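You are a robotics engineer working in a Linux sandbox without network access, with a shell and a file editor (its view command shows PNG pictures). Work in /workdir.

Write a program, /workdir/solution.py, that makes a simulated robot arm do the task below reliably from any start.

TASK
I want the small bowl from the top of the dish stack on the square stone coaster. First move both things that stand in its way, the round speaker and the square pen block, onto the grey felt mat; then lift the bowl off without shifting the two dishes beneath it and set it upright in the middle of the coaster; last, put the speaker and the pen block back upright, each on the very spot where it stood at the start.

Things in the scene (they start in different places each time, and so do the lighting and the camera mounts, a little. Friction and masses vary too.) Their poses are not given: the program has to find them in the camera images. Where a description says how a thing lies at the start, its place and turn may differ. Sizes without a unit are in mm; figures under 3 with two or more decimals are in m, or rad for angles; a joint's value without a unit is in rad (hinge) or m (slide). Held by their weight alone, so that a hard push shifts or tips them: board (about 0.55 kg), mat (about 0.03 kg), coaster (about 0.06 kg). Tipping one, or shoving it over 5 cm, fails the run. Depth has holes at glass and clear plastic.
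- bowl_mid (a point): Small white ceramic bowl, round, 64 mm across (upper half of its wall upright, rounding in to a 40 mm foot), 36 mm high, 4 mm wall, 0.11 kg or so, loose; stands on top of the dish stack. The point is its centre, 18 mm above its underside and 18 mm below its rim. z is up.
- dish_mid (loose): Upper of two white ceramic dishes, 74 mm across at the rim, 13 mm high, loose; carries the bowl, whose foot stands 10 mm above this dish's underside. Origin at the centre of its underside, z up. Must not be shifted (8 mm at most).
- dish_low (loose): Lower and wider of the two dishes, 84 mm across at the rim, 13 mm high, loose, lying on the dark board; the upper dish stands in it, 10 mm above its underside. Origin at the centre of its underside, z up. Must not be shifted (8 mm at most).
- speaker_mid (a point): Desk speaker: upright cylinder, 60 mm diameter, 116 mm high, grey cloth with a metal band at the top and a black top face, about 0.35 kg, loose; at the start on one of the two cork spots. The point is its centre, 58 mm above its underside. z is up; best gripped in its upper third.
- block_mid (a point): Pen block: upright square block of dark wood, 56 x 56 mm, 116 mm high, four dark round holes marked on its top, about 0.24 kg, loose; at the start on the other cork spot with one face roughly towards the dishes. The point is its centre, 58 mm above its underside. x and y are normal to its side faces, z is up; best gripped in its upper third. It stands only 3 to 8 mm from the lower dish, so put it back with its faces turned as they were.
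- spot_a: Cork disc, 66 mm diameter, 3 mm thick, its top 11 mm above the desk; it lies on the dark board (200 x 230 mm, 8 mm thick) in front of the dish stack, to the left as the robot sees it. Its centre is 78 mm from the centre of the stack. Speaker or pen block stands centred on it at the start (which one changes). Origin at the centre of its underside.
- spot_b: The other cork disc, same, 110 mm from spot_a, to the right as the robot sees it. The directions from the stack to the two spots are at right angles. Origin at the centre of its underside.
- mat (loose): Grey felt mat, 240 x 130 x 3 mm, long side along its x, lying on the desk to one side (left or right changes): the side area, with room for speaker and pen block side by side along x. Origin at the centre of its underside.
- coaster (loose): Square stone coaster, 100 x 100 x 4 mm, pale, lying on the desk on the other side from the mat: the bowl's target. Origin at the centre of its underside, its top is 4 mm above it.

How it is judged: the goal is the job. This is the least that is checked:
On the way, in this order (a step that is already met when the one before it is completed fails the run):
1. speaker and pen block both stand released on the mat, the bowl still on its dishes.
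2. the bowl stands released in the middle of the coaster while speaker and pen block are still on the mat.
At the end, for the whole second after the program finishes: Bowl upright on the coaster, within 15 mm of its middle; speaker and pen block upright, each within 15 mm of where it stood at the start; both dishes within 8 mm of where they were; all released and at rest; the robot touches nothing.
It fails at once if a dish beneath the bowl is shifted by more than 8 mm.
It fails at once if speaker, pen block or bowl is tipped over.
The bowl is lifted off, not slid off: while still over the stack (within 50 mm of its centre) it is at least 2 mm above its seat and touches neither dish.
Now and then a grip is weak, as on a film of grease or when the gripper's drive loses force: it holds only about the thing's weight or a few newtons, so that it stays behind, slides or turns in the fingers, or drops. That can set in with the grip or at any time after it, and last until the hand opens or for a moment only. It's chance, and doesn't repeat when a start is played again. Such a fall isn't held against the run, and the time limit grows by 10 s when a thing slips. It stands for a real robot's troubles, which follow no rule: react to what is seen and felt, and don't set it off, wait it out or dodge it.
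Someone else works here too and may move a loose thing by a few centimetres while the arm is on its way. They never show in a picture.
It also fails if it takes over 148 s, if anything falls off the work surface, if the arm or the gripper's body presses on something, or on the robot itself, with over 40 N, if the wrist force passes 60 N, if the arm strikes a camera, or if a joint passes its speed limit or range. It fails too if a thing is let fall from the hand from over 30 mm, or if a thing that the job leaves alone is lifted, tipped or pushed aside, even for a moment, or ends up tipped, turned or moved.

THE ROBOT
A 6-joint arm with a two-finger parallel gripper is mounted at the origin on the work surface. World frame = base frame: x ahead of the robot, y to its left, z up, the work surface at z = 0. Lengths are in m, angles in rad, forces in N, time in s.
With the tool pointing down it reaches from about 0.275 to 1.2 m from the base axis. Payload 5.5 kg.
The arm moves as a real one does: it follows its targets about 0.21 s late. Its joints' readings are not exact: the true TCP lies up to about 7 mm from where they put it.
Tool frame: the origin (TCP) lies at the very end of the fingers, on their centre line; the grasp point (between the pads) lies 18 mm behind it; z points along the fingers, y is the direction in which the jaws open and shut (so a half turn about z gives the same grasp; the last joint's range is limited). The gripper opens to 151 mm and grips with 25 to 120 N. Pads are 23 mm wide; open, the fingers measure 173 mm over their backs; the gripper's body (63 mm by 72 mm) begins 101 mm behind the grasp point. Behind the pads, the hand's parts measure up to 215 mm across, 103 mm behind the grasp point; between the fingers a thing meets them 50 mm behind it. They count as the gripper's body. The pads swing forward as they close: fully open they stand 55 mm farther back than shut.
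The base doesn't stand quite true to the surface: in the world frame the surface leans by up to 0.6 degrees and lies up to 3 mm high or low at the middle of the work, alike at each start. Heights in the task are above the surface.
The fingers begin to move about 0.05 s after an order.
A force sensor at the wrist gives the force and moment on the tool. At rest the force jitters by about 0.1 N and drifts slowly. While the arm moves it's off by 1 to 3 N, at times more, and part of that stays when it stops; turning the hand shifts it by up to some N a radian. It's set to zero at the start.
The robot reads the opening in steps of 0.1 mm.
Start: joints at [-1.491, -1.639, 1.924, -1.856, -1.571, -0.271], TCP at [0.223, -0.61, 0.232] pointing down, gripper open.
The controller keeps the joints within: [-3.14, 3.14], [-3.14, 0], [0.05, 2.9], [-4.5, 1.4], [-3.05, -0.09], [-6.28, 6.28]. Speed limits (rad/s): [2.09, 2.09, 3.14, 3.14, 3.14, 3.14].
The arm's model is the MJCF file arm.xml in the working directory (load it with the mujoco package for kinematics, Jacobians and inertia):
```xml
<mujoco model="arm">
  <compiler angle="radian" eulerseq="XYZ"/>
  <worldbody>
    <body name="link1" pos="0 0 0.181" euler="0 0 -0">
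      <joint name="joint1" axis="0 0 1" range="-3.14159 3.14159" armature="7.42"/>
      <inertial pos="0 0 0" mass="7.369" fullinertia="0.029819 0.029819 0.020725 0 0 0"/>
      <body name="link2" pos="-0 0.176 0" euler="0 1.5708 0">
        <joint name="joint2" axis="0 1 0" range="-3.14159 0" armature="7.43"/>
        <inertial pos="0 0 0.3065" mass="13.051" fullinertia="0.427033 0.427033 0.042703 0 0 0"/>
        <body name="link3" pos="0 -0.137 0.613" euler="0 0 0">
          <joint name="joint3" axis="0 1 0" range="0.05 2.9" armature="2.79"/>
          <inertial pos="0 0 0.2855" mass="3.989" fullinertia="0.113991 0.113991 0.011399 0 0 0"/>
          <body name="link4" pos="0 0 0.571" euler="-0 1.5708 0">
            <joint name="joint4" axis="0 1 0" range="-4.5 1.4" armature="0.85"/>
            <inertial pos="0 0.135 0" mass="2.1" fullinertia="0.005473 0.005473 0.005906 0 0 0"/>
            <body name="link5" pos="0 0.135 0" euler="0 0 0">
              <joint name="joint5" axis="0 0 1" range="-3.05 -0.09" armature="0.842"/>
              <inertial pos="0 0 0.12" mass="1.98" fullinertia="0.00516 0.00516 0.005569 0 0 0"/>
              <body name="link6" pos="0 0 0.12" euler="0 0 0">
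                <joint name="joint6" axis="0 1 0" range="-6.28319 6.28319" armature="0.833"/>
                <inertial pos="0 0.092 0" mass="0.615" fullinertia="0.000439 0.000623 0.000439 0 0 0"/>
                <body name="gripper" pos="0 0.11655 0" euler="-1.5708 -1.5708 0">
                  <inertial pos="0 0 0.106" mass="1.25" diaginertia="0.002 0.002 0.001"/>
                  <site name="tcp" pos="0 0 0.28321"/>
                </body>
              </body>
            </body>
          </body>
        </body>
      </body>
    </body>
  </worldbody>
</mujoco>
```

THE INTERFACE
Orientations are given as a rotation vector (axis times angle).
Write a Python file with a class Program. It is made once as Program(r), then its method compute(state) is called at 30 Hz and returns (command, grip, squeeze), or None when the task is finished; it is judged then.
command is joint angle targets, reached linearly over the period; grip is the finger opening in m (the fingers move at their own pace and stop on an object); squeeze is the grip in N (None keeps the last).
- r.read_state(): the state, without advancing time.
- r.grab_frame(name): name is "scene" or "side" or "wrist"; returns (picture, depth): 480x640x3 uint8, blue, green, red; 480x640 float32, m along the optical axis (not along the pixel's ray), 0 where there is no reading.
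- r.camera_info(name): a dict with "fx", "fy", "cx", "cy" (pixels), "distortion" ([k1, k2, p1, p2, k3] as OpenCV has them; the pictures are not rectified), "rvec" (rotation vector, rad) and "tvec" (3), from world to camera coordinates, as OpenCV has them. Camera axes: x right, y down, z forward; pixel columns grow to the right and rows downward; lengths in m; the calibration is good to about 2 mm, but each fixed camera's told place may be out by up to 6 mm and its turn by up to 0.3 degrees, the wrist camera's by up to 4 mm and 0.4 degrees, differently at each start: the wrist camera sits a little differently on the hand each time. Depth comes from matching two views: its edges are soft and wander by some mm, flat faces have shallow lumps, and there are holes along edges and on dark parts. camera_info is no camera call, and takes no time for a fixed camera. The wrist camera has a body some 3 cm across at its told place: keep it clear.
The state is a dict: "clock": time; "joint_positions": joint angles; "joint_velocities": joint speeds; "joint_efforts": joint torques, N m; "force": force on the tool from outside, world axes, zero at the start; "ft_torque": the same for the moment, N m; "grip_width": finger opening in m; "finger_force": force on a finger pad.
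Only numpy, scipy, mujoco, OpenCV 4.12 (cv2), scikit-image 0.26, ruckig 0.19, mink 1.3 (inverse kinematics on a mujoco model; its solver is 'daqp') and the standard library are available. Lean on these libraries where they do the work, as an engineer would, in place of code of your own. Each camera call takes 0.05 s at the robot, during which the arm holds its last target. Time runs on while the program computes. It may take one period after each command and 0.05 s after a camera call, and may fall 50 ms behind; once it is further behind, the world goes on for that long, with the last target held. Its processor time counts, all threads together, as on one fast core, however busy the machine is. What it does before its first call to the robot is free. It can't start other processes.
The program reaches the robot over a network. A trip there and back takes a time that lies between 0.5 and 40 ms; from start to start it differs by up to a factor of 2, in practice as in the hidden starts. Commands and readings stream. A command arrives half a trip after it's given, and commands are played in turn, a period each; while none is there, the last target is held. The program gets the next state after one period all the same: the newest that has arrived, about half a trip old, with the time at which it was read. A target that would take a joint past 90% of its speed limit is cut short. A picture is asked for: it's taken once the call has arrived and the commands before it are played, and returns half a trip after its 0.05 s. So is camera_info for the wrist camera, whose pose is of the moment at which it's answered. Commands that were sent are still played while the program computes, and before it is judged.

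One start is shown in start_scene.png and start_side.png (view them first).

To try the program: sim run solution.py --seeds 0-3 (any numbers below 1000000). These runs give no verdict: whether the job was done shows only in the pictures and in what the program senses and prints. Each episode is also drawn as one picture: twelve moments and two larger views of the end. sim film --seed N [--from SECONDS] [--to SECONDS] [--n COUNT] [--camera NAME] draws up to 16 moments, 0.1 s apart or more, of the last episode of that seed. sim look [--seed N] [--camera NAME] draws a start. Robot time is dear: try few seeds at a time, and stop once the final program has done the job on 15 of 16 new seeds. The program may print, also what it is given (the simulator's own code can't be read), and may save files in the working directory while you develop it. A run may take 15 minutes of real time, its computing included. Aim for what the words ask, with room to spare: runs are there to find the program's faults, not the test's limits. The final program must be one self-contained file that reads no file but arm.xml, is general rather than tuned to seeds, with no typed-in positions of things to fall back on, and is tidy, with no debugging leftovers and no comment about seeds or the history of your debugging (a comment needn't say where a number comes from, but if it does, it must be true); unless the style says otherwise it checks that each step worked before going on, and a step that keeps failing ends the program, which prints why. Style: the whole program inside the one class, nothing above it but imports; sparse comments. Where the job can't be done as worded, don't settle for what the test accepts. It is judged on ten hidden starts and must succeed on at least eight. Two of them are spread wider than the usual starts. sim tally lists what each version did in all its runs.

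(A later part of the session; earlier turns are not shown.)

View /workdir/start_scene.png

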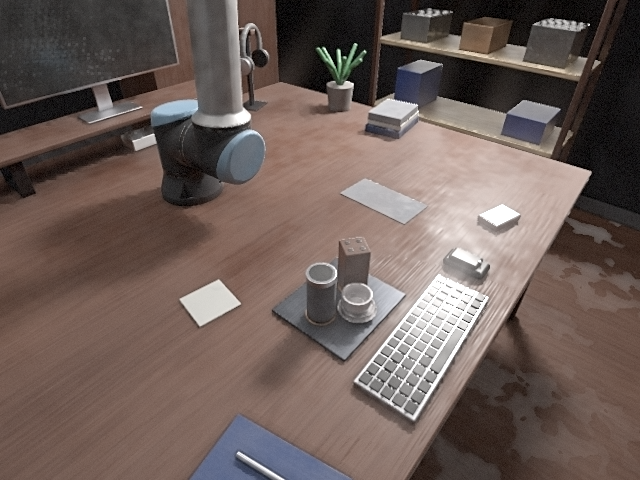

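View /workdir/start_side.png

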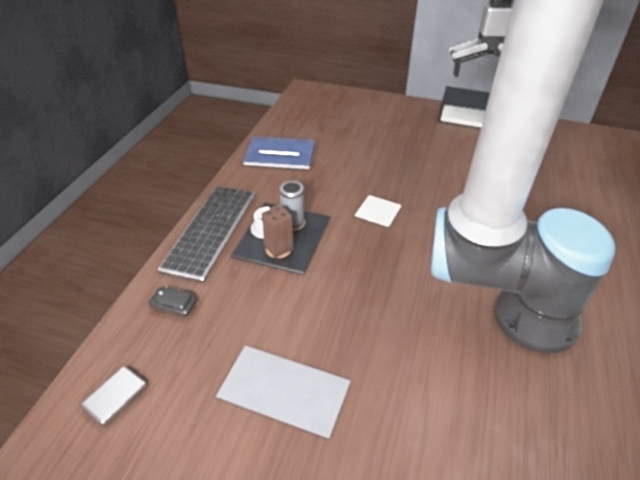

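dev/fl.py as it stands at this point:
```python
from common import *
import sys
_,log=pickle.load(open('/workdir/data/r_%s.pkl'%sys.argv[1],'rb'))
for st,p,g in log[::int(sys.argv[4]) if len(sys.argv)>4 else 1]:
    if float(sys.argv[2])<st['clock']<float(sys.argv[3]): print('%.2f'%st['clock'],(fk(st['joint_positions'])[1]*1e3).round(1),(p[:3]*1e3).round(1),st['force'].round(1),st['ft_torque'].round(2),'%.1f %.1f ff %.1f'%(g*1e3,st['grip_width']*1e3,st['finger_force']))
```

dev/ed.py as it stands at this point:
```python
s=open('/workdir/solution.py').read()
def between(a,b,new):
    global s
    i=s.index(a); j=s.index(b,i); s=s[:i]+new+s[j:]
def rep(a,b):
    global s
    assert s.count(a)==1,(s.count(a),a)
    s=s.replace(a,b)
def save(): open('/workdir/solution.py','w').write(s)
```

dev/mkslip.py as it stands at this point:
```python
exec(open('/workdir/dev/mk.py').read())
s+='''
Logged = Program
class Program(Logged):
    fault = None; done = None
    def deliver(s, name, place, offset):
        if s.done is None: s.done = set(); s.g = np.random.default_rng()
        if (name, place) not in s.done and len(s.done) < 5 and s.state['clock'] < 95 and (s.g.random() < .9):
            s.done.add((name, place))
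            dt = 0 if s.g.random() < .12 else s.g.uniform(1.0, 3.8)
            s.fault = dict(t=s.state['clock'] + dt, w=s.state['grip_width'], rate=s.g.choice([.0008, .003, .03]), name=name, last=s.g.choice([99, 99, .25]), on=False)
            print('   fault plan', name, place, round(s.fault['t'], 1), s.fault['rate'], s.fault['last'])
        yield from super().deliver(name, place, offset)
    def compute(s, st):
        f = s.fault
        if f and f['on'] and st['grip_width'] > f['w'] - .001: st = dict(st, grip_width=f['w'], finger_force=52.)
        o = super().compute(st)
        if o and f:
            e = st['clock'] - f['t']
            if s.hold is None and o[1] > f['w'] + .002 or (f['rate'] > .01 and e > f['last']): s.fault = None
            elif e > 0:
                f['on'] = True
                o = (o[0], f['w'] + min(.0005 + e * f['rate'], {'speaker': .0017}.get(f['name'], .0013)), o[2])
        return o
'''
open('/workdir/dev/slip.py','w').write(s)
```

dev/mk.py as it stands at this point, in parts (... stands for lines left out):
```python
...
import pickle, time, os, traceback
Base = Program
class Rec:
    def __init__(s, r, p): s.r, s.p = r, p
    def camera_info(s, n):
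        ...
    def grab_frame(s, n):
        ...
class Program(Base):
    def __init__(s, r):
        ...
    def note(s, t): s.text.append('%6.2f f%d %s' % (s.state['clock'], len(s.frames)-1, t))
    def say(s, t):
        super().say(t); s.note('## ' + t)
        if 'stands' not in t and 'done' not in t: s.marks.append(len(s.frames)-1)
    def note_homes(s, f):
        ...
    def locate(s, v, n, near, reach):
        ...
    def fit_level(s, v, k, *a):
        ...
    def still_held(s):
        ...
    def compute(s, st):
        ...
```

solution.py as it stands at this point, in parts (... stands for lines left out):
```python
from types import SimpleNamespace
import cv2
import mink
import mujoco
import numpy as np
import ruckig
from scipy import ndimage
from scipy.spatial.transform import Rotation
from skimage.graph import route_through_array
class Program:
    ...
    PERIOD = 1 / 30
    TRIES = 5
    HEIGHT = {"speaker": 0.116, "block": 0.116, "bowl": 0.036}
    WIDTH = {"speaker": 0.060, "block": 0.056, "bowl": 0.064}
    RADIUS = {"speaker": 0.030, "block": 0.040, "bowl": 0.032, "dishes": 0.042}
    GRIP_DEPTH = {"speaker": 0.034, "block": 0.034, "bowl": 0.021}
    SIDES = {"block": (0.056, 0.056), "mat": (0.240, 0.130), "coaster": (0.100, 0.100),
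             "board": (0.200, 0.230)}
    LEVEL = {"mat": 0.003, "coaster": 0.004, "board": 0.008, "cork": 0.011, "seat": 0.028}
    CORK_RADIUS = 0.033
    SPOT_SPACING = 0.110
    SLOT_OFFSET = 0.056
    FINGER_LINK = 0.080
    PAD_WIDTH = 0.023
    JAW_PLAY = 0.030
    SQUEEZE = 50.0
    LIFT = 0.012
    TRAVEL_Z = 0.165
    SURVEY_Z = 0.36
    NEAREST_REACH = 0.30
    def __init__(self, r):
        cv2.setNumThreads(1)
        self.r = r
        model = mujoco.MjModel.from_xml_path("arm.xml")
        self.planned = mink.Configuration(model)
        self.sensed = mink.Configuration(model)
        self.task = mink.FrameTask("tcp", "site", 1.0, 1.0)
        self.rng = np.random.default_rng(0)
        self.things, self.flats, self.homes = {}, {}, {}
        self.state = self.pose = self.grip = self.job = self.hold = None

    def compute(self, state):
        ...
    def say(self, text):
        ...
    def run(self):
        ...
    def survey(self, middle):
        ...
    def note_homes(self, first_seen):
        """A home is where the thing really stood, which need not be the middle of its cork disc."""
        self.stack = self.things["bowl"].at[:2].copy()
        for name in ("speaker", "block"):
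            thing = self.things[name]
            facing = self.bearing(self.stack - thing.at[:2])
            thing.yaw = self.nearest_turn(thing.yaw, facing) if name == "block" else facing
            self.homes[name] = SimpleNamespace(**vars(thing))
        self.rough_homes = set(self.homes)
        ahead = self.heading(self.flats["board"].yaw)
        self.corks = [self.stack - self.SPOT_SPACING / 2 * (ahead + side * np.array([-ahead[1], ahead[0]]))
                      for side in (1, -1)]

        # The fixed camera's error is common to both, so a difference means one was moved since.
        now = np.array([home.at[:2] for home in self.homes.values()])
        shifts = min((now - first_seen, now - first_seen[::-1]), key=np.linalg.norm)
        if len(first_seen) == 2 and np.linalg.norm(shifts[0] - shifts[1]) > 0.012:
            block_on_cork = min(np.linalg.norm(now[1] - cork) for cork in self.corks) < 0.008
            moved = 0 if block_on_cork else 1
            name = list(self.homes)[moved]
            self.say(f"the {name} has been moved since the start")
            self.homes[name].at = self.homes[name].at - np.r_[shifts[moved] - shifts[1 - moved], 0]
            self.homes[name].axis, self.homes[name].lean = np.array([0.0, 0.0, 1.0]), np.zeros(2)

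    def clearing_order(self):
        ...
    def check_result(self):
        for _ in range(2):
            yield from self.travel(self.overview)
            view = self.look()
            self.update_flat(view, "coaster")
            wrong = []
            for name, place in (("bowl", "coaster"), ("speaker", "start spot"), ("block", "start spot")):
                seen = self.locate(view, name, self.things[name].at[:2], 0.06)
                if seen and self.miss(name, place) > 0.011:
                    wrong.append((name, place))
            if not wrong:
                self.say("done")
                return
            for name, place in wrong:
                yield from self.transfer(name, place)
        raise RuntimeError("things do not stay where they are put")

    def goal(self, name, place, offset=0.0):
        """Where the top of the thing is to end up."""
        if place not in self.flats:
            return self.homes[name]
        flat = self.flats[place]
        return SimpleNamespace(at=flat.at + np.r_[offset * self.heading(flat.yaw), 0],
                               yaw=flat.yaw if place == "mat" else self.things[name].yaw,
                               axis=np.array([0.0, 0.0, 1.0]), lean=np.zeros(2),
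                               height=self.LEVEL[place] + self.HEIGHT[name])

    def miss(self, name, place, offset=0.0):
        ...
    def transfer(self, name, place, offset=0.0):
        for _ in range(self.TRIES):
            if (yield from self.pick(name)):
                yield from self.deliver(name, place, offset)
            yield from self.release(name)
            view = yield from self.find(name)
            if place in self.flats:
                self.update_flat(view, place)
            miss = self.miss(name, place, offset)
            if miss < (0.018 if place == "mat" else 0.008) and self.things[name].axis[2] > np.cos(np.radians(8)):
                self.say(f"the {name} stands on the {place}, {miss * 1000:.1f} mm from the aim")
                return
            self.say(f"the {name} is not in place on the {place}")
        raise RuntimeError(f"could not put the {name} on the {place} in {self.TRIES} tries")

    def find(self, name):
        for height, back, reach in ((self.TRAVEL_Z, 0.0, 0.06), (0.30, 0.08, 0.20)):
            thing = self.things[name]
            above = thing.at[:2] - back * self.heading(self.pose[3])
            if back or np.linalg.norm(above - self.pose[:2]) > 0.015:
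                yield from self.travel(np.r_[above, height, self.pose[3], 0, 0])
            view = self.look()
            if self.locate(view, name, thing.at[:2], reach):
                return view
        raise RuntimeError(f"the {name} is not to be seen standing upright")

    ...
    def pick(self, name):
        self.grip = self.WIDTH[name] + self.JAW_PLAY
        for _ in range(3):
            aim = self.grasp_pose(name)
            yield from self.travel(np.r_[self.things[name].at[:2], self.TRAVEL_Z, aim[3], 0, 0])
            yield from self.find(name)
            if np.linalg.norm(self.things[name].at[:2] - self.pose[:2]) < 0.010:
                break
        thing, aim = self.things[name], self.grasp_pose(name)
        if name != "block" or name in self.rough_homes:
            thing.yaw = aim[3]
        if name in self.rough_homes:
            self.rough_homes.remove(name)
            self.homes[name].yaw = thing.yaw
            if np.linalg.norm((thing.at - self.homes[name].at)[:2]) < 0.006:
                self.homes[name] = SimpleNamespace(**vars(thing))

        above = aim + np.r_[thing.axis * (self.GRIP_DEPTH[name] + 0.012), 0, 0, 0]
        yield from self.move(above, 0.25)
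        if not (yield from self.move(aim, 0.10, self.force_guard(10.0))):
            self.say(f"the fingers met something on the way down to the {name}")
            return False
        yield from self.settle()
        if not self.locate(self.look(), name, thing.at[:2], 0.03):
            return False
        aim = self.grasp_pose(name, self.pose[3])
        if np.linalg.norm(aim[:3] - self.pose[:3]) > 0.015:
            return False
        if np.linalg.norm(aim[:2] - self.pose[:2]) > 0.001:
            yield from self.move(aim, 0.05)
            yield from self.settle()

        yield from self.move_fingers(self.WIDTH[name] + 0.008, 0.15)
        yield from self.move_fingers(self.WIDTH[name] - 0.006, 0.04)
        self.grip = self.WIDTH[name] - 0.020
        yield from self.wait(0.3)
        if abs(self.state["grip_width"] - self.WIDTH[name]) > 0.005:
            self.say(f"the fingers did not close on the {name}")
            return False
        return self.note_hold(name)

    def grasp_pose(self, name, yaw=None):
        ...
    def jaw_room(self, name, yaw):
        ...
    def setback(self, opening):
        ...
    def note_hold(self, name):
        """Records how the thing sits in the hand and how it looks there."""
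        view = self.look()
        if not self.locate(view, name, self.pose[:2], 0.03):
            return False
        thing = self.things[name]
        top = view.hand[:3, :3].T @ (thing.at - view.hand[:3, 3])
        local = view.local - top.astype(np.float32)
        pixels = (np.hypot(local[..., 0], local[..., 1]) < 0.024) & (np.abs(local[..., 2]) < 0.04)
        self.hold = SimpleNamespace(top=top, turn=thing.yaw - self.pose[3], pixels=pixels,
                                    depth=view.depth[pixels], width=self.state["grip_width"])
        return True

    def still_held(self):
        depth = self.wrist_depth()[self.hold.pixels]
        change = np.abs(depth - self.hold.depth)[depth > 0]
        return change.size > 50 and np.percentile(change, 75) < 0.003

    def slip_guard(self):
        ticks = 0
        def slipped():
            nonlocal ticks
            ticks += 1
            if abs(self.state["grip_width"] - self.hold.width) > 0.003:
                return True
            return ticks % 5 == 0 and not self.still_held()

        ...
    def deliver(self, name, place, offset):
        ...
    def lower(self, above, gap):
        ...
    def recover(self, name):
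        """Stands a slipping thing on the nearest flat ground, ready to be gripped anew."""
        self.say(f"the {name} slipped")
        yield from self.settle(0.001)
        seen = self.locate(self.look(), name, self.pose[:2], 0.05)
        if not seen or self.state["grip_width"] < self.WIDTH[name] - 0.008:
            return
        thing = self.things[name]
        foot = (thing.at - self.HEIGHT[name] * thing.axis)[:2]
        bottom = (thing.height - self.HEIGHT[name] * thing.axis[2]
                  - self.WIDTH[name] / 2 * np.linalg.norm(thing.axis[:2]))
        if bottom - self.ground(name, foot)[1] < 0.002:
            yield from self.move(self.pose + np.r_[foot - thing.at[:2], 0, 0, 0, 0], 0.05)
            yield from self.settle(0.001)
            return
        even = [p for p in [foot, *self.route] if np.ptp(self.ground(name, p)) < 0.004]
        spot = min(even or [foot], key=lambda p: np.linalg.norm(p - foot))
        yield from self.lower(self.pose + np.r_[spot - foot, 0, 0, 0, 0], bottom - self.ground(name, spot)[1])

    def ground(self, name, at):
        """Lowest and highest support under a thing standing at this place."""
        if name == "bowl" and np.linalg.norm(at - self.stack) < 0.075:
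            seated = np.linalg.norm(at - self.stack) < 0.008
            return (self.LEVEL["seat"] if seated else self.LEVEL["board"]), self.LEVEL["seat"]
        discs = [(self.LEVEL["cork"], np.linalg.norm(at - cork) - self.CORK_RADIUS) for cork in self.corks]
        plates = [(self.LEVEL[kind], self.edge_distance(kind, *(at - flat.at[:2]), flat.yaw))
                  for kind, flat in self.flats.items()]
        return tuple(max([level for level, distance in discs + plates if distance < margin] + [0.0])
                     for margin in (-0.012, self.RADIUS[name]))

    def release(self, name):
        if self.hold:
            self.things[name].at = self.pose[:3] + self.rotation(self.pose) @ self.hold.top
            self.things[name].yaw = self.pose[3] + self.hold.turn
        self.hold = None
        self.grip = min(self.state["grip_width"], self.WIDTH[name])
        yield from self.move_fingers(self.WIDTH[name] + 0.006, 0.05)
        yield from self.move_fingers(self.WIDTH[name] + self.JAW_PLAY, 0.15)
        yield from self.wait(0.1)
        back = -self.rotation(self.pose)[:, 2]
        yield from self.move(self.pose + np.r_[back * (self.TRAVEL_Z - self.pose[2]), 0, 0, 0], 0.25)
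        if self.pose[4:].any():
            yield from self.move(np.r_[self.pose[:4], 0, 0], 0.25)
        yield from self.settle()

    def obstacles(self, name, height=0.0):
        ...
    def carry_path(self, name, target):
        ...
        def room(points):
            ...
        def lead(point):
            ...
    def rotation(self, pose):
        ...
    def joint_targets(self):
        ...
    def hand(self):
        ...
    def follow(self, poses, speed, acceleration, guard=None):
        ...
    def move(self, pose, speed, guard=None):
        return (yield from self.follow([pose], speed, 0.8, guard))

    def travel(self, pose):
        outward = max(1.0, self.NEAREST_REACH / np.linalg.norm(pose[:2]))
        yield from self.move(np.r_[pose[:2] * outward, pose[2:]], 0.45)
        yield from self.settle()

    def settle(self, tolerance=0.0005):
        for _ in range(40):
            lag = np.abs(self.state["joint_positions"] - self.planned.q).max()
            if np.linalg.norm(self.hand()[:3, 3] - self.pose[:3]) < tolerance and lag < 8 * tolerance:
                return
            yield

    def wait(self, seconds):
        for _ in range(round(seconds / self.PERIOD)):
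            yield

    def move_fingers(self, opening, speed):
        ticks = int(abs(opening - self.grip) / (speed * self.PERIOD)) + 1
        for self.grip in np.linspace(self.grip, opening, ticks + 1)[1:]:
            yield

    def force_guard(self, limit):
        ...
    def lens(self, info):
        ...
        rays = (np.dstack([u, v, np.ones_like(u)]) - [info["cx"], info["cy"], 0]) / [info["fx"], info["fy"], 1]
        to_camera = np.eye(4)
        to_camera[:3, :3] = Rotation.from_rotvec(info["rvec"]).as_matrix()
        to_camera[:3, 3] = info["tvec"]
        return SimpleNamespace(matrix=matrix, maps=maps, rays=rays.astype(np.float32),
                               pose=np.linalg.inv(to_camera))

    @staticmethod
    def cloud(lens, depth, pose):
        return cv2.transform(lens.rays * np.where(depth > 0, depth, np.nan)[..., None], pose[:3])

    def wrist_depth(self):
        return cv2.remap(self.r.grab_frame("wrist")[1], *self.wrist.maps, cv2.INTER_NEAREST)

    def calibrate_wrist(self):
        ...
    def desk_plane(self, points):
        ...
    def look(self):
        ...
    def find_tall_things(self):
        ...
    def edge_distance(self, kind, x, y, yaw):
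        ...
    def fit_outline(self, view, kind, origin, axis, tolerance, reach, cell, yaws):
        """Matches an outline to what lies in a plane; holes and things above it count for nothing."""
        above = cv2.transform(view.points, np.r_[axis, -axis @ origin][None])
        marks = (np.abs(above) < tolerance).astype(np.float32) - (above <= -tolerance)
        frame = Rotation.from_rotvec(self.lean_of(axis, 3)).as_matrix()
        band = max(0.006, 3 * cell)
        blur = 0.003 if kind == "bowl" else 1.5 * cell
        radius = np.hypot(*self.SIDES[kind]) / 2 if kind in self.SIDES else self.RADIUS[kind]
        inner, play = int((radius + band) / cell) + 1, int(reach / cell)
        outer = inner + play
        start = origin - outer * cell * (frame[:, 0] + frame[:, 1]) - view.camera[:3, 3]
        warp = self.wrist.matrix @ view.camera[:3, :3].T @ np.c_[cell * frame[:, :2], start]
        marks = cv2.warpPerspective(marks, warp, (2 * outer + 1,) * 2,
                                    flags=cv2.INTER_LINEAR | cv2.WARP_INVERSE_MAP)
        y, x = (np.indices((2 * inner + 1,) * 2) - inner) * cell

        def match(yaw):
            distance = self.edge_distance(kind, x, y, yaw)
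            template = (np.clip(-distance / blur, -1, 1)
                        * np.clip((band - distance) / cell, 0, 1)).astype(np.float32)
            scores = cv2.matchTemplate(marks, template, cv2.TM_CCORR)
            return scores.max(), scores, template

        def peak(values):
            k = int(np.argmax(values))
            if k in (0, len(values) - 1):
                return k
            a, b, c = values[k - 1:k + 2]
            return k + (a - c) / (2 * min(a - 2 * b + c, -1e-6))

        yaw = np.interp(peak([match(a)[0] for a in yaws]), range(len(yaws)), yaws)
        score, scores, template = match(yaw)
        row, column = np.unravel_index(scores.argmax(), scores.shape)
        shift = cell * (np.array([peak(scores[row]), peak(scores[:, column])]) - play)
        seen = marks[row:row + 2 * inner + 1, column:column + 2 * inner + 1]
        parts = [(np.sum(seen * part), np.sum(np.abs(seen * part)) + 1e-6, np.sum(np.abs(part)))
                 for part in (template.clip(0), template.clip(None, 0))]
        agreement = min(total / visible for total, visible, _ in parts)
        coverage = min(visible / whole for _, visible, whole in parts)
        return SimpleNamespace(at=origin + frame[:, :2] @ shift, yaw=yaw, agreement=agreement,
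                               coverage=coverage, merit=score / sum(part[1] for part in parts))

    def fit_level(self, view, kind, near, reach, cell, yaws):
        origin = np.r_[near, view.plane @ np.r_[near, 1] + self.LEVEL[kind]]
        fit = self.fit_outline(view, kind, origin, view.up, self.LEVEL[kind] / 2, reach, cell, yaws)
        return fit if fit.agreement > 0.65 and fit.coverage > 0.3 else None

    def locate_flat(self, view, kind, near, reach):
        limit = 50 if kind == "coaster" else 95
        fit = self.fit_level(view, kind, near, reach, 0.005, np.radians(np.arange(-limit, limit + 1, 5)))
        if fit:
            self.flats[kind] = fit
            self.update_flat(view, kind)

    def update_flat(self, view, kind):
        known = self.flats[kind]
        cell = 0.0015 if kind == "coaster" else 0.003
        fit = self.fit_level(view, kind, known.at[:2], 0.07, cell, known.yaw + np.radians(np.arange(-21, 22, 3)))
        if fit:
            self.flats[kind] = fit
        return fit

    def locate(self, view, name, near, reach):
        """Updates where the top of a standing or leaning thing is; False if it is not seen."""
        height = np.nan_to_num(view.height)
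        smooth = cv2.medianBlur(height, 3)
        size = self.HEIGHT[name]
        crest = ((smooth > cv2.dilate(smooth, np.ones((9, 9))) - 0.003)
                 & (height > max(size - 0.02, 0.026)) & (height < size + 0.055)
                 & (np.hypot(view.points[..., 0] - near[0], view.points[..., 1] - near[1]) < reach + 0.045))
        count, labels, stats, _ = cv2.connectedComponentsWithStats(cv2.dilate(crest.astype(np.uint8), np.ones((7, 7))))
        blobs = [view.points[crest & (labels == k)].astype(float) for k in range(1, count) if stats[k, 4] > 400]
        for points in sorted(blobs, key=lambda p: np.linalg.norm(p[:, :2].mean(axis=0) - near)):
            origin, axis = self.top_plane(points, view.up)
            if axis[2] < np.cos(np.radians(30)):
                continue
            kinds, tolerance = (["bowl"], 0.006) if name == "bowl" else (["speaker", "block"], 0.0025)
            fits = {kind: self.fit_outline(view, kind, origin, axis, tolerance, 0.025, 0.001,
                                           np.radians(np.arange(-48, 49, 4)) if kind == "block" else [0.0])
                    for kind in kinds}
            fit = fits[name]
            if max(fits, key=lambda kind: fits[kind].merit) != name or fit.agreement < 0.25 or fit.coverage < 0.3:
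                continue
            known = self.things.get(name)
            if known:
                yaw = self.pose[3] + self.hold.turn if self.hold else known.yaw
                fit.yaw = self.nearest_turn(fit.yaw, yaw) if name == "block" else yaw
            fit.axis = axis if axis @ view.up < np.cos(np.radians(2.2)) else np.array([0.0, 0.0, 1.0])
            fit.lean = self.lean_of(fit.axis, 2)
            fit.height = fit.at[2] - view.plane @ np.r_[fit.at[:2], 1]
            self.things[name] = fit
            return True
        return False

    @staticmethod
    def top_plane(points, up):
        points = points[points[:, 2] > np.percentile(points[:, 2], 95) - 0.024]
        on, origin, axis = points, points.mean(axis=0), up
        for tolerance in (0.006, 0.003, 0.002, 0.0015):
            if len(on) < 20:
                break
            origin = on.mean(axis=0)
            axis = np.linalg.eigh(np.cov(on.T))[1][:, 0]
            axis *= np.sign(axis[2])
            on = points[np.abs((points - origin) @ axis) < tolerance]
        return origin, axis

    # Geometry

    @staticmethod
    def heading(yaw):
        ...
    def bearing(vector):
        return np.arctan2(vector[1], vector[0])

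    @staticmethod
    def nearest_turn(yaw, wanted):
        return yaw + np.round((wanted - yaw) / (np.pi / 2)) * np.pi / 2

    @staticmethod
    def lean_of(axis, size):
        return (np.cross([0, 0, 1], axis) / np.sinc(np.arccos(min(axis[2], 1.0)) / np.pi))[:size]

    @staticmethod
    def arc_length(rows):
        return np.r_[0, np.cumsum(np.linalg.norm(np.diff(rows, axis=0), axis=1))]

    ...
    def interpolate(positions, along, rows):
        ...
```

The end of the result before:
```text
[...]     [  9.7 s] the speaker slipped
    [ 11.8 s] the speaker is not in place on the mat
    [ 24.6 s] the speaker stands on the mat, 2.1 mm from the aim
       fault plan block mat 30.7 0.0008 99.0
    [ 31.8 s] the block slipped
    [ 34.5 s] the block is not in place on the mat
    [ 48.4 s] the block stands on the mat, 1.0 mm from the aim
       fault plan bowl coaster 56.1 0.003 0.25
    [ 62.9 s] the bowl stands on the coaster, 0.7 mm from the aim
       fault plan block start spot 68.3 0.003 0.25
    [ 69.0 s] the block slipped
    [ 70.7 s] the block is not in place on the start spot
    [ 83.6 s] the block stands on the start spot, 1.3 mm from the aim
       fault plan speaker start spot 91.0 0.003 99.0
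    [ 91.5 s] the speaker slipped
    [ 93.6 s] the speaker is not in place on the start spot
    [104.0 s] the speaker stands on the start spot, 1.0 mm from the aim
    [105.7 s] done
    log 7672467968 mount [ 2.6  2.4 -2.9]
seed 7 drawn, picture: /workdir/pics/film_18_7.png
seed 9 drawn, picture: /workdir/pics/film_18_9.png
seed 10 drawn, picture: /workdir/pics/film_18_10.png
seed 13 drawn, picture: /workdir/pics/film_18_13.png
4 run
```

```bash
cd /workdir; awk '$1>7 && $1<36' data/r_7731909059.txt | grep -v "True n .* 1\.[012]"; echo; awk '$1>6 && $1<17' data/r_7650969633.txt| grep -v "True n .* 1\.[012]"; for t in 7633249960 7650969633 7672467968; do echo; grep -B2 -A3 slipped data/r_$t.txt; done; grep -h -E "^ *[0-9.]+ f[0-9]+ bowl" data/r_7633249960.txt; cd dev; python fl.py 7633249960 44.5 47 4
```

```text
  7.33 f6 speaker [ 622.  -120.9  128.5] yaw 40.6 lean [0. 0.] ag 1.00 cov 0.49 h 127.4 inhand [  0.1   0.  -39.4] w 58.5 ff 51.7
  9.49 f9 speaker [ 621.6 -120.5  140. ] yaw 40.6 lean [0. 0.] ag 1.00 cov 0.51 h 138.8 inhand [  0.3   0.  -39.7] w 58.5 ff 52.0
  9.49 f9 mat NOT SEEN
 10.21 f12 held? False n 4319 p75 10.2
 10.21 f12 ## the speaker slipped
 10.70 f13 speaker [ 613.3 -127.9  128.4] yaw 40.1 lean [0. 0.] ag 0.99 cov 0.58 h 127.3 inhand [ -0.2   0.  -27.6] w 58.5 ff 52.0
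 12.26 f14 speaker [ 613.7 -128.4  128.5] yaw 40.1 lean [0. 0.] ag 0.98 cov 0.94 h 127.3 inhand [-1.   0.8 36.1] w 90.0 ff 0.0
 12.26 f14 mat NOT SEEN
 12.26 f14 ## the speaker is not in place on the mat
 12.65 f15 speaker [ 613.8 -128.6  128.5] yaw 40.1 lean [0. 0.] ag 0.98 cov 0.92 h 127.3 inhand [-0.4  0.5 36.5] w 90.0 ff 0.0
 14.34 f16 speaker [ 613.4 -128.1  128.4] yaw 40.1 lean [0. 0.] ag 0.99 cov 0.96 h 127.3 inhand [  0.   -0.6 -39.3] w 90.0 ff 0.0
 15.23 f17 speaker [ 613.9 -128.5  128.4] yaw 40.1 lean [0. 0.] ag 1.00 cov 0.47 h 127.4 inhand [  0.1  -0.1 -39.4] w 58.5 ff 51.7
 17.40 f20 speaker [ 613.6 -128.3  139.7] yaw 40.1 lean [0. 0.] ag 1.00 cov 0.50 h 138.5 inhand [  0.1  -0.  -39.4] w 58.5 ff 53.6
 17.40 f20 mat NOT SEEN
 22.07 f36 speaker [ 453.8 -340.1  140.2] yaw 10.0 lean [0. 0.] ag 0.99 cov 0.51 h 140.3 inhand [ -0.   -0.2 -39.4] w 58.5 ff 53.6
 22.07 f36 mat NOT SEEN
 25.32 f37 speaker [ 454.4 -340.5  119.3] yaw 10.0 lean [0. 0.] ag 0.97 cov 0.96 h 119.4 inhand [ 0.1 -0.3 45.3] w 90.0 ff 0.0
 25.32 f37 mat [ 375.8 -359.1    2.6] yaw 9.2 ag 0.95 cov 0.58
 25.32 f37 ## the speaker is not in place on the mat
 25.52 f38 speaker [ 454.3 -340.7  119.4] yaw 10.0 lean [0. 0.] ag 0.97 cov 0.92 h 119.3 inhand [ 0.  -0.  45.6] w 90.0 ff 0.0
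 27.24 f39 speaker [ 454.  -340.2  119.2] yaw 10.0 lean [0. 0.] ag 0.99 cov 0.94 h 119.3 inhand [ -0.2  -0.5 -39.3] w 90.0 ff 0.0
 28.13 f40 speaker [ 454.6 -340.8  119.2] yaw 10.0 lean [0. 0.] ag 0.99 cov 0.49 h 119.4 inhand [  0.2  -0.1 -39.4] w 58.5 ff 51.7
 29.59 f43 speaker [ 454.2 -340.4  130.5] yaw 10.0 lean [0. 0.] ag 0.99 cov 0.49 h 130.5 inhand [  0.1  -0.  -39.3] w 58.5 ff 53.6
 29.59 f43 mat NOT SEEN
 32.02 f49 speaker [ 431.  -349.9  136.6] yaw 9.2 lean [0. 0.] ag 0.99 cov 0.49 h 136.8 inhand [  0.1  -0.2 -39.3] w 58.5 ff 53.6
 32.02 f49 mat [ 376.  -359.7    2.6] yaw 9.4 ag 0.96 cov 0.35
 35.20 f50 speaker [ 431.4 -350.9  119.2] yaw 9.2 lean [0. 0.] ag 0.97 cov 0.94 h 119.3 inhand [-0.1 -0.2 45.4] w 90.0 ff 0.0
 35.20 f50 mat [ 375.8 -359.3    2.6] yaw 9.3 ag 0.97 cov 0.64
 35.20 f50 ## the speaker stands on the mat, 0.7 mm from the aim

  6.71 f5 block [612.1  -6.1 128. ] yaw 59.1 lean [0. 0.] ag 0.95 cov 0.88 h 127.0 inhand [  0.5   0.4 -38.6] w 86.1 ff 0.0
  7.60 f6 block [611.8  -5.5 127.9] yaw 60.8 lean [0. 0.] ag 0.96 cov 0.55 h 127.1 inhand [  0.8  -0.5 -38.5] w 55.1 ff 51.2
  8.43 f9 block [611.5  -5.5 139.4] yaw 59.6 lean [0. 0.] ag 0.96 cov 0.54 h 138.5 inhand [  0.7  -0.3 -38.8] w 55.1 ff 52.0
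  8.43 f9 mat [ 509.1 -311.     3.7] yaw -3.0 ag 0.97 cov 0.38
 12.51 f27 block [ 565.  -314.1  140.2] yaw -3.7 lean [0. 0.] ag 0.96 cov 0.53 h 140.4 inhand [  0.7   0.1 -38.8] w 55.1 ff 52.0
 12.51 f27 mat [ 505.3 -309.6    2.5] yaw -3.6 ag 0.95 cov 0.31
 16.13 f28 block [ 560.4 -313.3  118.8] yaw -4.4 lean [0. 0.] ag 0.93 cov 0.95 h 119.1 inhand [-0.1 -0.1 45.8] w 85.9 ff 0.0
 16.13 f28 mat [ 504.1 -309.1    2.5] yaw -4.0 ag 0.94 cov 0.59
 16.13 f28 ## the block stands on the mat, 0.5 mm from the aim

 21.48 f34 speaker [466.5  35.4 128.1] yaw -45.3 lean [0. 0.] ag 1.00 cov 0.48 h 127.7 inhand [  0.5  -0.  -39.5] w 58.6 ff 51.8
 22.18 f35 held? False n 4288 p75 12.6
 22.18 f35 ## the speaker slipped
 22.18 f36 speaker [465.5  35.5 127.8] yaw -45.3 lean [0. 0.] ag 0.99 cov 0.56 h 127.8 inhand [  0.    0.4 -28.6] w 58.6 ff 52.0
 23.80 f37 speaker [464.4  35.1 128. ] yaw -45.3 lean [0. 0.] ag 0.98 cov 0.91 h 127.7 inhand [-0.5  1.5 36.6] w 90.0 ff 0.0
 23.80 f37 mat NOT SEEN
--
 72.47 f135 held? True n 4333 p75 1.1
 72.71 f136 held? False n 4243 p75 26.4
 72.71 f136 ## the block slipped
 73.28 f137 block [ 580.5 -259.   116.4] yaw 17.4 lean [0. 0.] ag 0.97 cov 0.62 h 116.4 inhand [ -0.4   0.5 -16.2] w 55.1 ff 52.0
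 74.83 f138 block [ 579.8 -258.8  116.1] yaw 16.2 lean [0. 0.] ag 0.93 cov 0.95 h 116.3 inhand [-1.2 -0.6 48.4] w 85.9 ff 0.0
 74.83 f138 ## the block is not in place on the start spot

 22.54 f37 held? True n 4173 p75 1.0
 22.77 f38 held? False n 4114 p75 15.0
 22.77 f38 ## the speaker slipped
 23.34 f39 speaker [558.1  84.5 128.5] yaw -27.1 lean [0. 0.] ag 1.00 cov 0.57 h 127.4 inhand [  0.5  -0.1 -27.1] w 58.5 ff 52.0
 24.90 f40 speaker [552.9  80.  127.3] yaw -27.1 lean [ 2.  -3.7] ag 0.98 cov 0.92 h 126.2 inhand [-2.   7.1 37.3] w 90.0 ff 0.0
 24.90 f40 mat NOT SEEN
--
 61.80 f111 held? True n 4188 p75 1.2
 62.03 f112 held? False n 4099 p75 25.9
 62.03 f112 ## the speaker slipped
 62.63 f113 speaker [444.1 -38.1 116.8] yaw -18.0 lean [0. 0.] ag 0.99 cov 0.56 h 116.9 inhand [ -5.6  -0.2 -16.9] w 57.3 ff 52.8
 64.26 f114 speaker [442.6 -40.6 116.4] yaw -18.0 lean [0. 0.] ag 0.98 cov 0.93 h 116.4 inhand [-6.   1.9 48.3] w 90.0 ff 0.0
 64.26 f114 ## the speaker is not in place on the start spot
--
 82.12 f148 held? True n 4191 p75 1.2
 82.35 f149 held? False n 4063 p75 27.2
 82.35 f149 ## the block slipped
 82.88 f150 block [ 560.6 -160.5  116.1] yaw 28.1 lean [0. 0.] ag 0.96 cov 0.62 h 116.1 inhand [ -0.1   0.  -15.7] w 55.1 ff 52.0
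 84.47 f151 block [ 559.9 -161.4  116.1] yaw 27.5 lean [0. 0.] ag 0.92 cov 0.95 h 116.1 inhand [-0.7 -0.4 48.5] w 85.9 ff 0.0
 84.47 f151 ## the block is not in place on the start spot

  9.45 f14 held? True n 4365 p75 1.1
  9.68 f15 held? False n 4273 p75 16.6
  9.68 f15 ## the speaker slipped
 10.24 f16 speaker [517.3 -91.2 124.2] yaw 11.3 lean [0. 0.] ag 0.99 cov 0.58 h 123.3 inhand [ -5.3   0.2 -22. ] w 58.5 ff 52.0
 11.80 f17 speaker [ 507.8 -107.2  120.8] yaw 11.3 lean [ 8.6 -6.4] ag 0.97 cov 0.91 h 119.4 inhand [-17.8  14.9  43.7] w 90.0 ff 0.0
 11.80 f17 mat [ 503.3 -356.2    6.1] yaw 10.9 ag 0.97 cov 0.93
--
 31.58 f50 held? True n 4356 p75 1.1
 31.82 f51 held? False n 4287 p75 16.6
 31.82 f51 ## the block slipped
 32.38 f52 block [555.5  89.9 127.6] yaw -65.6 lean [-4.8 -1.3] ag 0.97 cov 0.57 h 125.7 inhand [ -2.2   0.9 -24.1] w 55.0 ff 52.0
 34.54 f53 block [552.8  79.7 127.3] yaw -64.9 lean [-0.2 -3.2] ag 0.92 cov 0.95 h 125.0 inhand [-3.4  6.8 37.3] w 85.9 ff 0.0
 34.54 f53 mat NOT SEEN
--
 68.31 f114 block [ 445.8 -369.4  118.4] yaw 10.7 lean [0. 0.] ag 0.96 cov 0.55 h 118.4 inhand [  0.2   0.2 -38.3] w 55.0 ff 51.3
 69.01 f115 held? False n 4331 p75 12.9
 69.01 f115 ## the block slipped
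 69.01 f116 block [ 445.7 -369.6  118.1] yaw 11.1 lean [0. 0.] ag 0.95 cov 0.58 h 118.5 inhand [  0.2   0.5 -27.2] w 55.0 ff 52.0
 70.69 f117 block [ 445.4 -369.3  118.9] yaw 9.6 lean [0. 0.] ag 0.92 cov 0.96 h 118.4 inhand [-0.1  0.  45.8] w 85.9 ff 0.0
 70.69 f117 ## the block is not in place on the start spot
--
 91.25 f164 held? True n 4385 p75 1.2
 91.48 f165 held? False n 4313 p75 20.3
 91.48 f165 ## the speaker slipped
 92.05 f166 speaker [ 557.9 -238.7  116.8] yaw 11.0 lean [0. 0.] ag 0.98 cov 0.67 h 115.9 inhand [ -0.8   0.3 -15.8] w 58.5 ff 52.0
 93.62 f167 speaker [ 557.9 -238.8  116.9] yaw 11.0 lean [0. 0.] ag 0.97 cov 0.96 h 115.7 inhand [-0.7 -0.5 47.6] w 90.0 ff 0.0
 93.62 f167 ## the speaker is not in place on the start spot
  2.83 f3 bowl [518.5 -20.7  60.8] yaw 0.0 lean [0. 0.] ag 0.46 cov 0.77 h 61.1 inhand [113.2  12.5 299.1] w 150.8 ff 0.0
 38.87 f70 bowl [520.3 -20.   63.2] yaw 0.0 lean [0. 0.] ag 0.77 cov 0.90 h 63.0 inhand [  1.9  -1.1 101.7] w 94.0 ff 0.0
 40.80 f71 bowl [521.3 -18.9  64. ] yaw 30.0 lean [0. 0.] ag 0.85 cov 0.94 h 63.5 inhand [  1.4  -0.4 -28. ] w 94.0 ff 0.0
 42.07 f72 bowl [522.2 -19.6  63.8] yaw 30.0 lean [0. 0.] ag 0.91 cov 0.74 h 63.4 inhand [  0.1   0.6 -26.9] w 62.0 ff 51.4
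 42.86 f75 bowl [521.6 -19.4  74.7] yaw 30.0 lean [0. 0.] ag 0.88 cov 0.73 h 74.3 inhand [  0.    0.6 -26.9] w 61.9 ff 53.6
 45.92 f88 bowl [525.8 196.9  60.2] yaw 30.0 lean [0. 0.] ag 0.89 cov 0.74 h 58.5 inhand [  0.1   0.5 -27.3] w 62.0 ff 52.0
 49.88 f89 bowl [528.5 199.8  40.3] yaw 30.0 lean [0. 0.] ag 0.79 cov 0.87 h 38.8 inhand [ -1.2   1.3 124.3] w 94.0 ff 0.0
 87.10 f160 bowl [523.  196.4  36.1] yaw 30.0 lean [0. 0.] ag 0.79 cov 0.85 h 37.7 inhand [ 117.8 -204.   323.5] w 85.9 ff 0.0
44.60 [521.4  97.6  36.3] [521.3 123.7  33. ] [ 0.1  1.3 -0.2] [ 0.19 -0.05  0.  ] 44.0 61.9 ff 53.6
44.73 [521.3 111.4  33.9] [521.3 145.1  33. ] [-0.3 -0.5 -1.8] [-0.1  -0.05  0.01] 44.0 61.9 ff 53.6
44.92 [521.3 133.7  33.1] [521.3 166.   33. ] [-1.1 -0.6 -1.2] [-0.07 -0.05  0.01] 44.0 62.0 ff 52.0
45.12 [521.3 157.   32.9] [522.1 182.8  33. ] [ 0.2 -0.4 -1.3] [ 0.01 -0.03  0.01] 44.0 62.0 ff 52.0
45.33 [522.  176.7  32.9] [524.2 193.1  33. ] [-0.4  0.7 -1. ] [ 0.11 -0.05 -0.01] 44.0 62.0 ff 52.0
45.52 [523.7 189.6  33. ] [525.5 197.2  33. ] [ 0.  -0.2 -2. ] [ 0.12 -0.06 -0.  ] 44.0 62.0 ff 52.0
45.66 [524.7 194.3  32.9] [525.6 197.6  33. ] [ 0.1 -0.8 -1. ] [ 0.07 -0.05  0.  ] 44.0 62.0 ff 52.0
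45.79 [525.2 196.5  32.9] [525.6 197.6  33. ] [-0.3  0.1 -1.2] [ 0.05 -0.05  0.  ] 44.0 62.0 ff 52.0
45.92 [525.5 197.2  32.9] [525.6 197.6  33. ] [-0.2 -0.2 -1. ] [ 0.02 -0.05 -0.  ] 44.0 62.0 ff 52.0
46.18 [525.6 197.5  32.9] [527.6 200.1  33. ] [-0.5 -0.1 -1. ] [-0.01 -0.03 -0.  ] 44.0 62.0 ff 52.0
46.32 [526.3 198.6  32.9] [528.8 201.6  33. ] [-0.5 -0.5 -1.3] [-0.02 -0.01  0.  ] 44.0 62.0 ff 52.0
46.45 [527.7 200.3  33. ] [528.8 201.6  30.8] [-0.1 -0.  -0.9] [ 0.03 -0.05  0.  ] 44.0 62.0 ff 52.0
46.58 [528.5 201.2  32.2] [528.8 201.6  25.5] [ 0.1 -0.2 -0.9] [ 0.01 -0.03  0.  ] 44.0 62.0 ff 52.0
46.72 [528.7 201.5  28.9] [528.8 201.6  20.1] [-0.3 -0.8 -0.7] [ 0.02 -0.04 -0.01] 44.0 62.0 ff 52.0
46.85 [528.7 201.6  24.2] [528.8 201.6  16.1] [-0.9  0.5 -0.6] [ 0.03 -0.03  0.  ] 44.0 62.0 ff 52.0
46.98 [528.7 201.6  19.6] [528.8 201.6  16. ] [-0.7 -0.3 -1.6] [ 0.03 -0.03  0.02] 44.0 62.0 ff 52.0
```

```bash
cd /workdir/dev; python - <<'E'
from ed import *
# outline fit: slight preference for the expected place
rep('''            scores = cv2.matchTemplate(marks, template, cv2.TM_CCORR)
''','''            scores = cv2.matchTemplate(marks, template, cv2.TM_CCORR) - stray * template.clip(0).sum()
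''')
rep('''        def match(yaw):
''','''        # A partly hidden outline stays near its last place unless an edge says otherwise.
        stray = 0.03 * np.hypot(*(np.indices((2 * play + 1,) * 2) / play - 1))

        def match(yaw):
''')
rep("fit.agreement > 0.65 and fit.coverage > 0.3 else None","fit.agreement > 0.65 and fit.coverage > coverage else None")
rep("def fit_level(self, view, kind, near, reach, cell, yaws):","def fit_level(self, view, kind, near, reach, cell, yaws, coverage):")
rep("np.radians(np.arange(-limit, limit + 1, 5)))","np.radians(np.arange(-limit, limit + 1, 5)), 0.35)")
between("        cell = 0.0015 if kind","    def locate(self",'''        cell = 0.0015 if kind == "coaster" else 0.003
        yaws = known.yaw + np.radians(np.arange(-21, 22, 3))
        self.flats[kind] = self.fit_level(view, kind, known.at[:2], 0.07, cell, yaws, 0.15) or known

''')
between("    def locate(self","    @staticmethod\n    def top_plane",'''    def locate(self, view, name, near, reach):
        """Updates where the top of a standing or leaning thing is; False if it is not seen."""
        kinds, tolerance = (["bowl"], 0.006) if name == "bowl" else (["speaker", "block"], 0.0025)
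        for points in self.top_patches(view, name, near, reach):
            origin, axis = self.top_plane(points)
            if axis[2] < np.cos(np.radians(30)):
                continue
            fits = {kind: self.fit_outline(view, kind, origin, axis, tolerance, 0.025, 0.001,
                                           np.radians(np.arange(-48, 49, 4)) if kind == "block" else [0.0])
                    for kind in kinds}
            fit = max(fits.values(), key=lambda candidate: candidate.merit)
            if fit is not fits[name] or fit.agreement < 0.25 or fit.coverage < 0.25:
                continue
            if name in self.things:
                yaw = self.pose[3] + self.hold.turn if self.hold else self.things[name].yaw
                fit.yaw = self.nearest_turn(fit.yaw, yaw) if name == "block" else yaw
            fit.axis = axis if axis @ view.up < np.cos(np.radians(2.2)) else self.UP
            fit.lean = self.lean_of(fit.axis)[:2]
            fit.height = fit.at[2] - view.plane @ np.r_[fit.at[:2], 1]
            self.things[name] = fit
            return True
        return False

    def top_patches(self, view, name, near, reach):
        """Clusters of locally highest points at about the thing's height, nearest first."""
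        height, size = np.nan_to_num(view.height), self.HEIGHT[name]
        smooth = cv2.medianBlur(height, 3)
        crest = ((smooth > cv2.dilate(smooth, np.ones((9, 9))) - 0.003)
                 & (height > max(size - 0.02, 0.026)) & (height < size + 0.055)
                 & (np.hypot(view.points[..., 0] - near[0], view.points[..., 1] - near[1]) < reach + 0.045))
        joined = cv2.dilate(crest.astype(np.uint8), np.ones((7, 7)))
        count, labels, stats, _ = cv2.connectedComponentsWithStats(joined)
        patches = []
        for label in range(1, count):
            if stats[label, cv2.CC_STAT_AREA] < 400:
                continue
            points = view.points[crest & (labels == label)].astype(float)
            spread = points[:, :2] - points[:, :2].mean(axis=0)
            along = spread @ np.linalg.eigh(np.cov(spread.T))[1][:, 1]
            two_tops = name != "bowl" and along.std() > 0.027
            patches += [points[along < 0], points[along >= 0]] if two_tops else [points]
        return sorted(patches, key=lambda patch: np.linalg.norm(patch[:, :2].mean(axis=0) - near))

''')
rep("def top_plane(points, up):","def top_plane(points):")
rep("on, origin, axis = points, points.mean(axis=0), up","on, origin, axis = points, points.mean(axis=0), Program.UP")
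s_=None
rep('''    def lean_of(axis, size):
        return (np.cross([0, 0, 1], axis) / np.sinc(np.arccos(min(axis[2], 1.0)) / np.pi))[:size]''','''    def lean_of(axis):
        """Rotation vector that tips the vertical onto this axis."""
        return np.cross([0, 0, 1], axis) / np.sinc(np.arccos(min(axis[2], 1.0)) / np.pi)''')
rep("self.lean_of(axis, 3)","self.lean_of(axis)")
rep("= np.array([0.0, 0.0, 1.0]), np.zeros(2)","= self.UP, np.zeros(2)")
rep("axis=np.array([0.0, 0.0, 1.0])","axis=self.UP")
rep("    TRIES = 5\n","    TRIES = 5\n    UP = np.array([0.0, 0.0, 1.0])\n")
rep("np.linalg.norm(shifts[0] - shifts[1]) > 0.012","np.linalg.norm(shifts[0] - shifts[1]) > 0.015")
rep("self.miss(name, place) > 0.011","self.miss(name, place) > 0.012")
rep('''            if miss < (0.018 if place == "mat" else 0.008) and self.things[name].axis[2] > np.cos(np.radians(8)):''','''            standing = self.things[name].axis[2] > np.cos(np.radians(8))
            if standing and miss < (0.018 if place == "mat" else 0.009):''')
rep('''        if place not in self.flats:
            return self.homes[name]
''','''        if place not in self.flats:
            home = SimpleNamespace(**vars(self.homes[name]))
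            inward = min((cork - home.at[:2] for cork in self.corks), key=np.linalg.norm)
            # A thing balanced on the cork's rim is set a little inside it, so that it stays level.
            if not home.lean.any() and abs(np.linalg.norm(inward) - self.CORK_RADIUS) < 0.005:
                home.at = home.at + np.r_[0.002 * inward / np.linalg.norm(inward), 0]
            return home
''')
# grip checks
rep('''        if abs(self.state["grip_width"] - self.WIDTH[name]) > 0.005:
            self.say(f"the fingers did not close on the {name}")''','''        if abs(self.state["grip_width"] - self.WIDTH[name]) > 0.005 or not self.squeezing():
            self.say(f"no firm grip on the {name}")''')
rep('''turn=thing.yaw - self.pose[3], pixels=pixels,
                                    depth=view.depth[pixels], width''','''turn=self.nearest_turn(0.0, thing.yaw - self.pose[3]),
                                    pixels=pixels, depth=view.depth[pixels], width''')
rep('''    def still_held(self):
''','''    def squeezing(self):
        return self.state["finger_force"] > 0.3 * self.SQUEEZE

    def still_held(self):
''')
rep("return change.size > 50 and np.percentile(change, 75) < 0.003","return self.squeezing() and change.size > 50 and np.percentile(change, 75) < 0.003")
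rep('''self.hold.width) > 0.003:''','''self.hold.width) > 0.003 or not self.squeezing():''')
between("    def deliver(","        thing = self.things[name]\n        above = np.r_[self.pose[:4], goal.lean]",'''    def lift(self, name):
        thing = self.things[name]
        self.route = [thing.at[:2]]
        yield from self.move(self.pose + [0, 0, self.LIFT, 0, 0, 0], 0.05)
        yield from self.settle(0.001)
        if not self.still_held():
            return False
        yield from self.move(np.r_[self.pose[:4], 0, 0], 0.05)
        return True

    def carry(self, name, place, offset):
        """Brings the thing over its goal, looking again on arrival; False if it slips."""
        for legs_left in (3, 2, 1, 0):
            yield from self.settle()
            view = self.look()
            if not (self.still_held() and self.locate(view, name, self.pose[:2], 0.03)):
                return False
            if place in self.flats:
                self.update_flat(view, place)
            goal = self.goal(name, place, offset)
            if not legs_left or np.linalg.norm((goal.at - self.things[name].at)[:2]) < 0.008:
                return True
            if not (yield from self.follow(self.carry_path(name, goal), 0.16, 0.35, self.slip_guard())):
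                return False

    def deliver(self, name, place, offset):
        if not ((yield from self.lift(name)) and (yield from self.carry(name, place, offset))):
            yield from self.recover(name)
            return
        goal = self.goal(name, place, offset)
''')
rep('''        self.say(f"the {name} slipped")''','''        self.say(f"the grip on the {name} is failing")''')
rep("np.linalg.norm(at - self.stack) < 0.008","np.linalg.norm(at - self.stack) < 0.004")
rep('''        self.grip = min(self.state["grip_width"], self.WIDTH[name])
        yield from self.move_fingers(self.WIDTH[name] + 0.006, 0.05)
''','''        self.grip = self.state["grip_width"]
        yield from self.move_fingers(max(self.grip, self.WIDTH[name] + 0.006), 0.05)
''')
between("    def settle(","    def wait(",'''    def settle(self, tolerance=0.0005):
        errors = []
        for _ in range(40):
            errors.append(np.linalg.norm(self.hand()[:3, 3] - self.pose[:3]))
            turned = np.abs(self.state["joint_positions"] - self.planned.q).max() < 8 * tolerance
            at_rest = len(errors) > 8 and np.ptp(errors[-5:]) < 0.0002
            if turned and (errors[-1] < tolerance or at_rest):
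                return
            yield

''')
rep("self.state = self.pose = self.grip = self.job = self.hold = None","""self.rough_homes = set()
        self.state = self.pose = self.grip = self.job = self.hold = self.route = None
        self.wrist = self.mount = self.overview = self.stack = self.corks = None""")
save()
m=open('mk.py').read()
m=m.replace("if 'stands' not in t and 'done' not in t:","if 'stands' not in t:")
open('mk.py','w').write(m)
m=open('mkslip.py').read()
m=m.replace("(s.g.random() < .9)","(s.g.random() < .3 or name == 'bowl')").replace("if (name, place) not in s.done and len(s.done) < 5","if ((name, place) not in s.done or name == 'bowl' and s.nb < 3)").replace("s.done.add((name, place))","s.done.add((name, place)); s.nb += name == 'bowl'").replace("fault = None; done = None","fault = None; done = None; nb = 0")
m=m.replace("{'speaker': .0017}","{'speaker': .0017, 'bowl': .0026}").replace("s.g.uniform(1.0, 3.8)","s.g.uniform(.8, 2.6 if name == 'bowl' else 3.8)").replace("[.0008, .003, .03]","[.003, .03]").replace("[99, 99, .25]","[99, 99, 99, .3]")
open('mkslip.py','w').write(m)
E
python mkslip.py; cd ..; python - <<'E'
import glob,re,numpy as np
for f in sorted(glob.glob('data/r_*.txt')):
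    t=open(f).read(); m=re.search(r'first (\[\[.*?\]\])',t)
    if not m: continue
    a=np.array(eval(m[1])); g=lambda n:np.array(re.search(r'f3 %s \[(.*?)\]'%n,t)[1].split(),float)[:2]
    now=np.array([g('speaker'),g('block')]); sh=min((now-a,now-a[::-1]),key=np.linalg.norm); print(sh[1].round(1),(sh[0]-sh[1]).round(1))
E
sim run dev/slip.py --seeds 14,15,20,27
```

```text
[-9.7 -6.6] [2.3 1.3]
[ -3.2 -13.6] [1.  1.3]
[ -7.3 -10.5] [ 0.7 -1.5]
[ -4.4 -16.9] [ 0.7 -0.6]
[-10.2 -10.2] [-1.1  1.9]
[-14.3  -8.5] [-0.5  0.7]
[-11.3 -12.9] [-2.1  3.4]
[-1.2 -9. ] [-0.7 -1. ]
[-11.  -11.1] [ 0.7 -3.8]
[ -8.2 -14.3] [-1.9  0.1]
[ -7. -10.] [ 3.4 -1.3]
[ -2.2 -11.1] [-0.6 -1.8]
seed 14: ran (115.22 s, 0.25 s of it while the program computed)
  peaks (forces smoothed over 0.04 s; joint_speed as a share of its limit): {'wrist_N': 11.24, 'joint_speed': 0.6}
  printed:
       fault plan block mat 9.9 0.003 0.3
    [ 10.5 s] the grip on the block is failing
    [ 12.6 s] the block is not in place on the mat
    [ 22.9 s] the block stands on the mat, 1.3 mm from the aim
    [ 37.8 s] the speaker stands on the mat, 2.1 mm from the aim
       fault plan bowl coaster 43.3 0.03 99.0
    [ 44.0 s] the grip on the bowl is failing
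    [ 45.9 s] the bowl is not in place on the coaster
       fault plan bowl coaster 51.2 0.003 99.0
    [ 51.6 s] the grip on the bowl is failing
    [ 54.6 s] the bowl is not in place on the coaster
       fault plan bowl coaster 60.4 0.03 0.3
    [ 60.7 s] the grip on the bowl is failing
    [ 63.4 s] the bowl is not in place on the coaster
    [ 75.2 s] the bowl stands on the coaster, 0.5 mm from the aim
       fault plan speaker start spot 82.7 0.03 99.0
    [ 83.0 s] the grip on the speaker is failing
    [ 85.5 s] the speaker is not in place on the start spot
    [ 98.6 s] the speaker stands on the start spot, 0.3 mm from the aim
    [112.1 s] the block stands on the start spot, 0.7 mm from the aim
    [113.7 s] done
    log 8211098315 mount [ 0.3  1.1 -0.6]
seed 15: ran (96.69 s, 0.14 s of it while the program computed)
  peaks (forces smoothed over 0.04 s; joint_speed as a share of its limit): {'wrist_N': 9.92, 'joint_speed': 0.55}
  printed:
    [ 15.2 s] the block stands on the mat, 0.3 mm from the aim
    [ 29.2 s] the speaker stands on the mat, 0.8 mm from the aim
       fault plan bowl coaster 36.7 0.003 99.0
    [ 37.5 s] the grip on the bowl is failing
    [ 39.8 s] the bowl is not in place on the coaster
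       fault plan bowl coaster 46.8 0.03 99.0
    [ 47.0 s] the grip on the bowl is failing
    [ 49.3 s] the bowl is not in place on the coaster
       fault plan bowl coaster 54.7 0.003 99.0
    [ 55.4 s] the grip on the bowl is failing
    [ 57.8 s] the bowl is not in place on the coaster
    [ 67.3 s] the bowl stands on the coaster, 0.1 mm from the aim
    [ 81.5 s] the speaker stands on the start spot, 1.2 mm from the aim
    [ 93.6 s] the block stands on the start spot, 1.0 mm from the aim
    [ 95.3 s] done
    log 8224044230 mount [ 2.6 -3.5 -2.9]
seed 20: ran (116.39 s, 0.23 s of it while the program computed)
  peaks (forces smoothed over 0.04 s; joint_speed as a share of its limit): {'wrist_N': 9.47, 'joint_speed': 0.58}; upsets: ['mat was moved 26 mm at 4.5 s']
  printed:
    [ 16.1 s] the speaker stands on the mat, 0.1 mm from the aim
       fault plan block mat 22.5 0.003 0.3
    [ 22.9 s] the grip on the block is failing
    [ 25.6 s] the block is not in place on the mat
    [ 38.0 s] the block stands on the mat, 1.8 mm from the aim
       fault plan bowl coaster 44.9 0.003 99.0
    [ 45.7 s] the grip on the bowl is failing
    [ 48.4 s] the bowl is not in place on the coaster
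       fault plan bowl coaster 54.7 0.003 99.0
    [ 55.6 s] the grip on the bowl is failing
    [ 58.2 s] the bowl is not in place on the coaster
       fault plan bowl coaster 62.0 0.003 99.0
    [ 63.7 s] the grip on the bowl is failing
    [ 66.0 s] the bowl is not in place on the coaster
    [ 80.3 s] the bowl stands on the coaster, 0.6 mm from the aim
       fault plan block start spot 87.0 0.003 99.0
    [ 87.5 s] the grip on the block is failing
    [ 89.7 s] the block is not in place on the start spot
    [101.6 s] the block stands on the start spot, 0.9 mm from the aim
    [113.2 s] the speaker stands on the start spot, 0.8 mm from the aim
    [115.0 s] done
    log 8226236764 mount [ 2.2  0.4 -1.9]
seed 27: ran (115.92 s, 0.3 s of it while the program computed)
  peaks (forces smoothed over 0.04 s; joint_speed as a share of its limit): {'wrist_N': 33.34, 'joint_speed': 0.59}; upsets: ['mat was moved 32 mm at 5.4 s']
  printed:
    [ 15.8 s] the speaker stands on the mat, 0.6 mm from the aim
       fault plan block mat 23.2 0.03 99.0
    [ 23.4 s] the grip on the block is failing
    [ 25.6 s] the block is not in place on the mat
    [ 38.0 s] the block stands on the mat, 0.8 mm from the aim
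       fault plan bowl coaster 44.8 0.03 0.3
    [ 45.0 s] the grip on the bowl is failing
    [ 47.7 s] the bowl is not in place on the coaster
       fault plan bowl coaster 54.2 0.003 0.3
    [ 54.8 s] the grip on the bowl is failing
    [ 57.7 s] the bowl is not in place on the coaster
       fault plan bowl coaster 62.8 0.03 99.0
    [ 63.7 s] the grip on the bowl is failing
    [ 66.3 s] the bowl is not in place on the coaster
    [ 78.7 s] the bowl stands on the coaster, 0.6 mm from the aim
       fault plan block start spot 85.4 0.03 0.3
    [ 85.6 s] the grip on the block is failing
    [ 88.1 s] the block is not in place on the start spot
    [ 99.8 s] the block stands on the start spot, 0.5 mm from the aim
    [112.5 s] the speaker stands on the start spot, 1.4 mm from the aim
    [114.4 s] done
    log 8209778773 mount [1.8 2.8 1.4]
seed 14 drawn, picture: /workdir/pics/film_22_14.png
seed 15 drawn, picture: /workdir/pics/film_22_15.png
seed 20 drawn, picture: /workdir/pics/film_22_20.png
seed 27 drawn, picture: /workdir/pics/film_22_27.png
4 run
```

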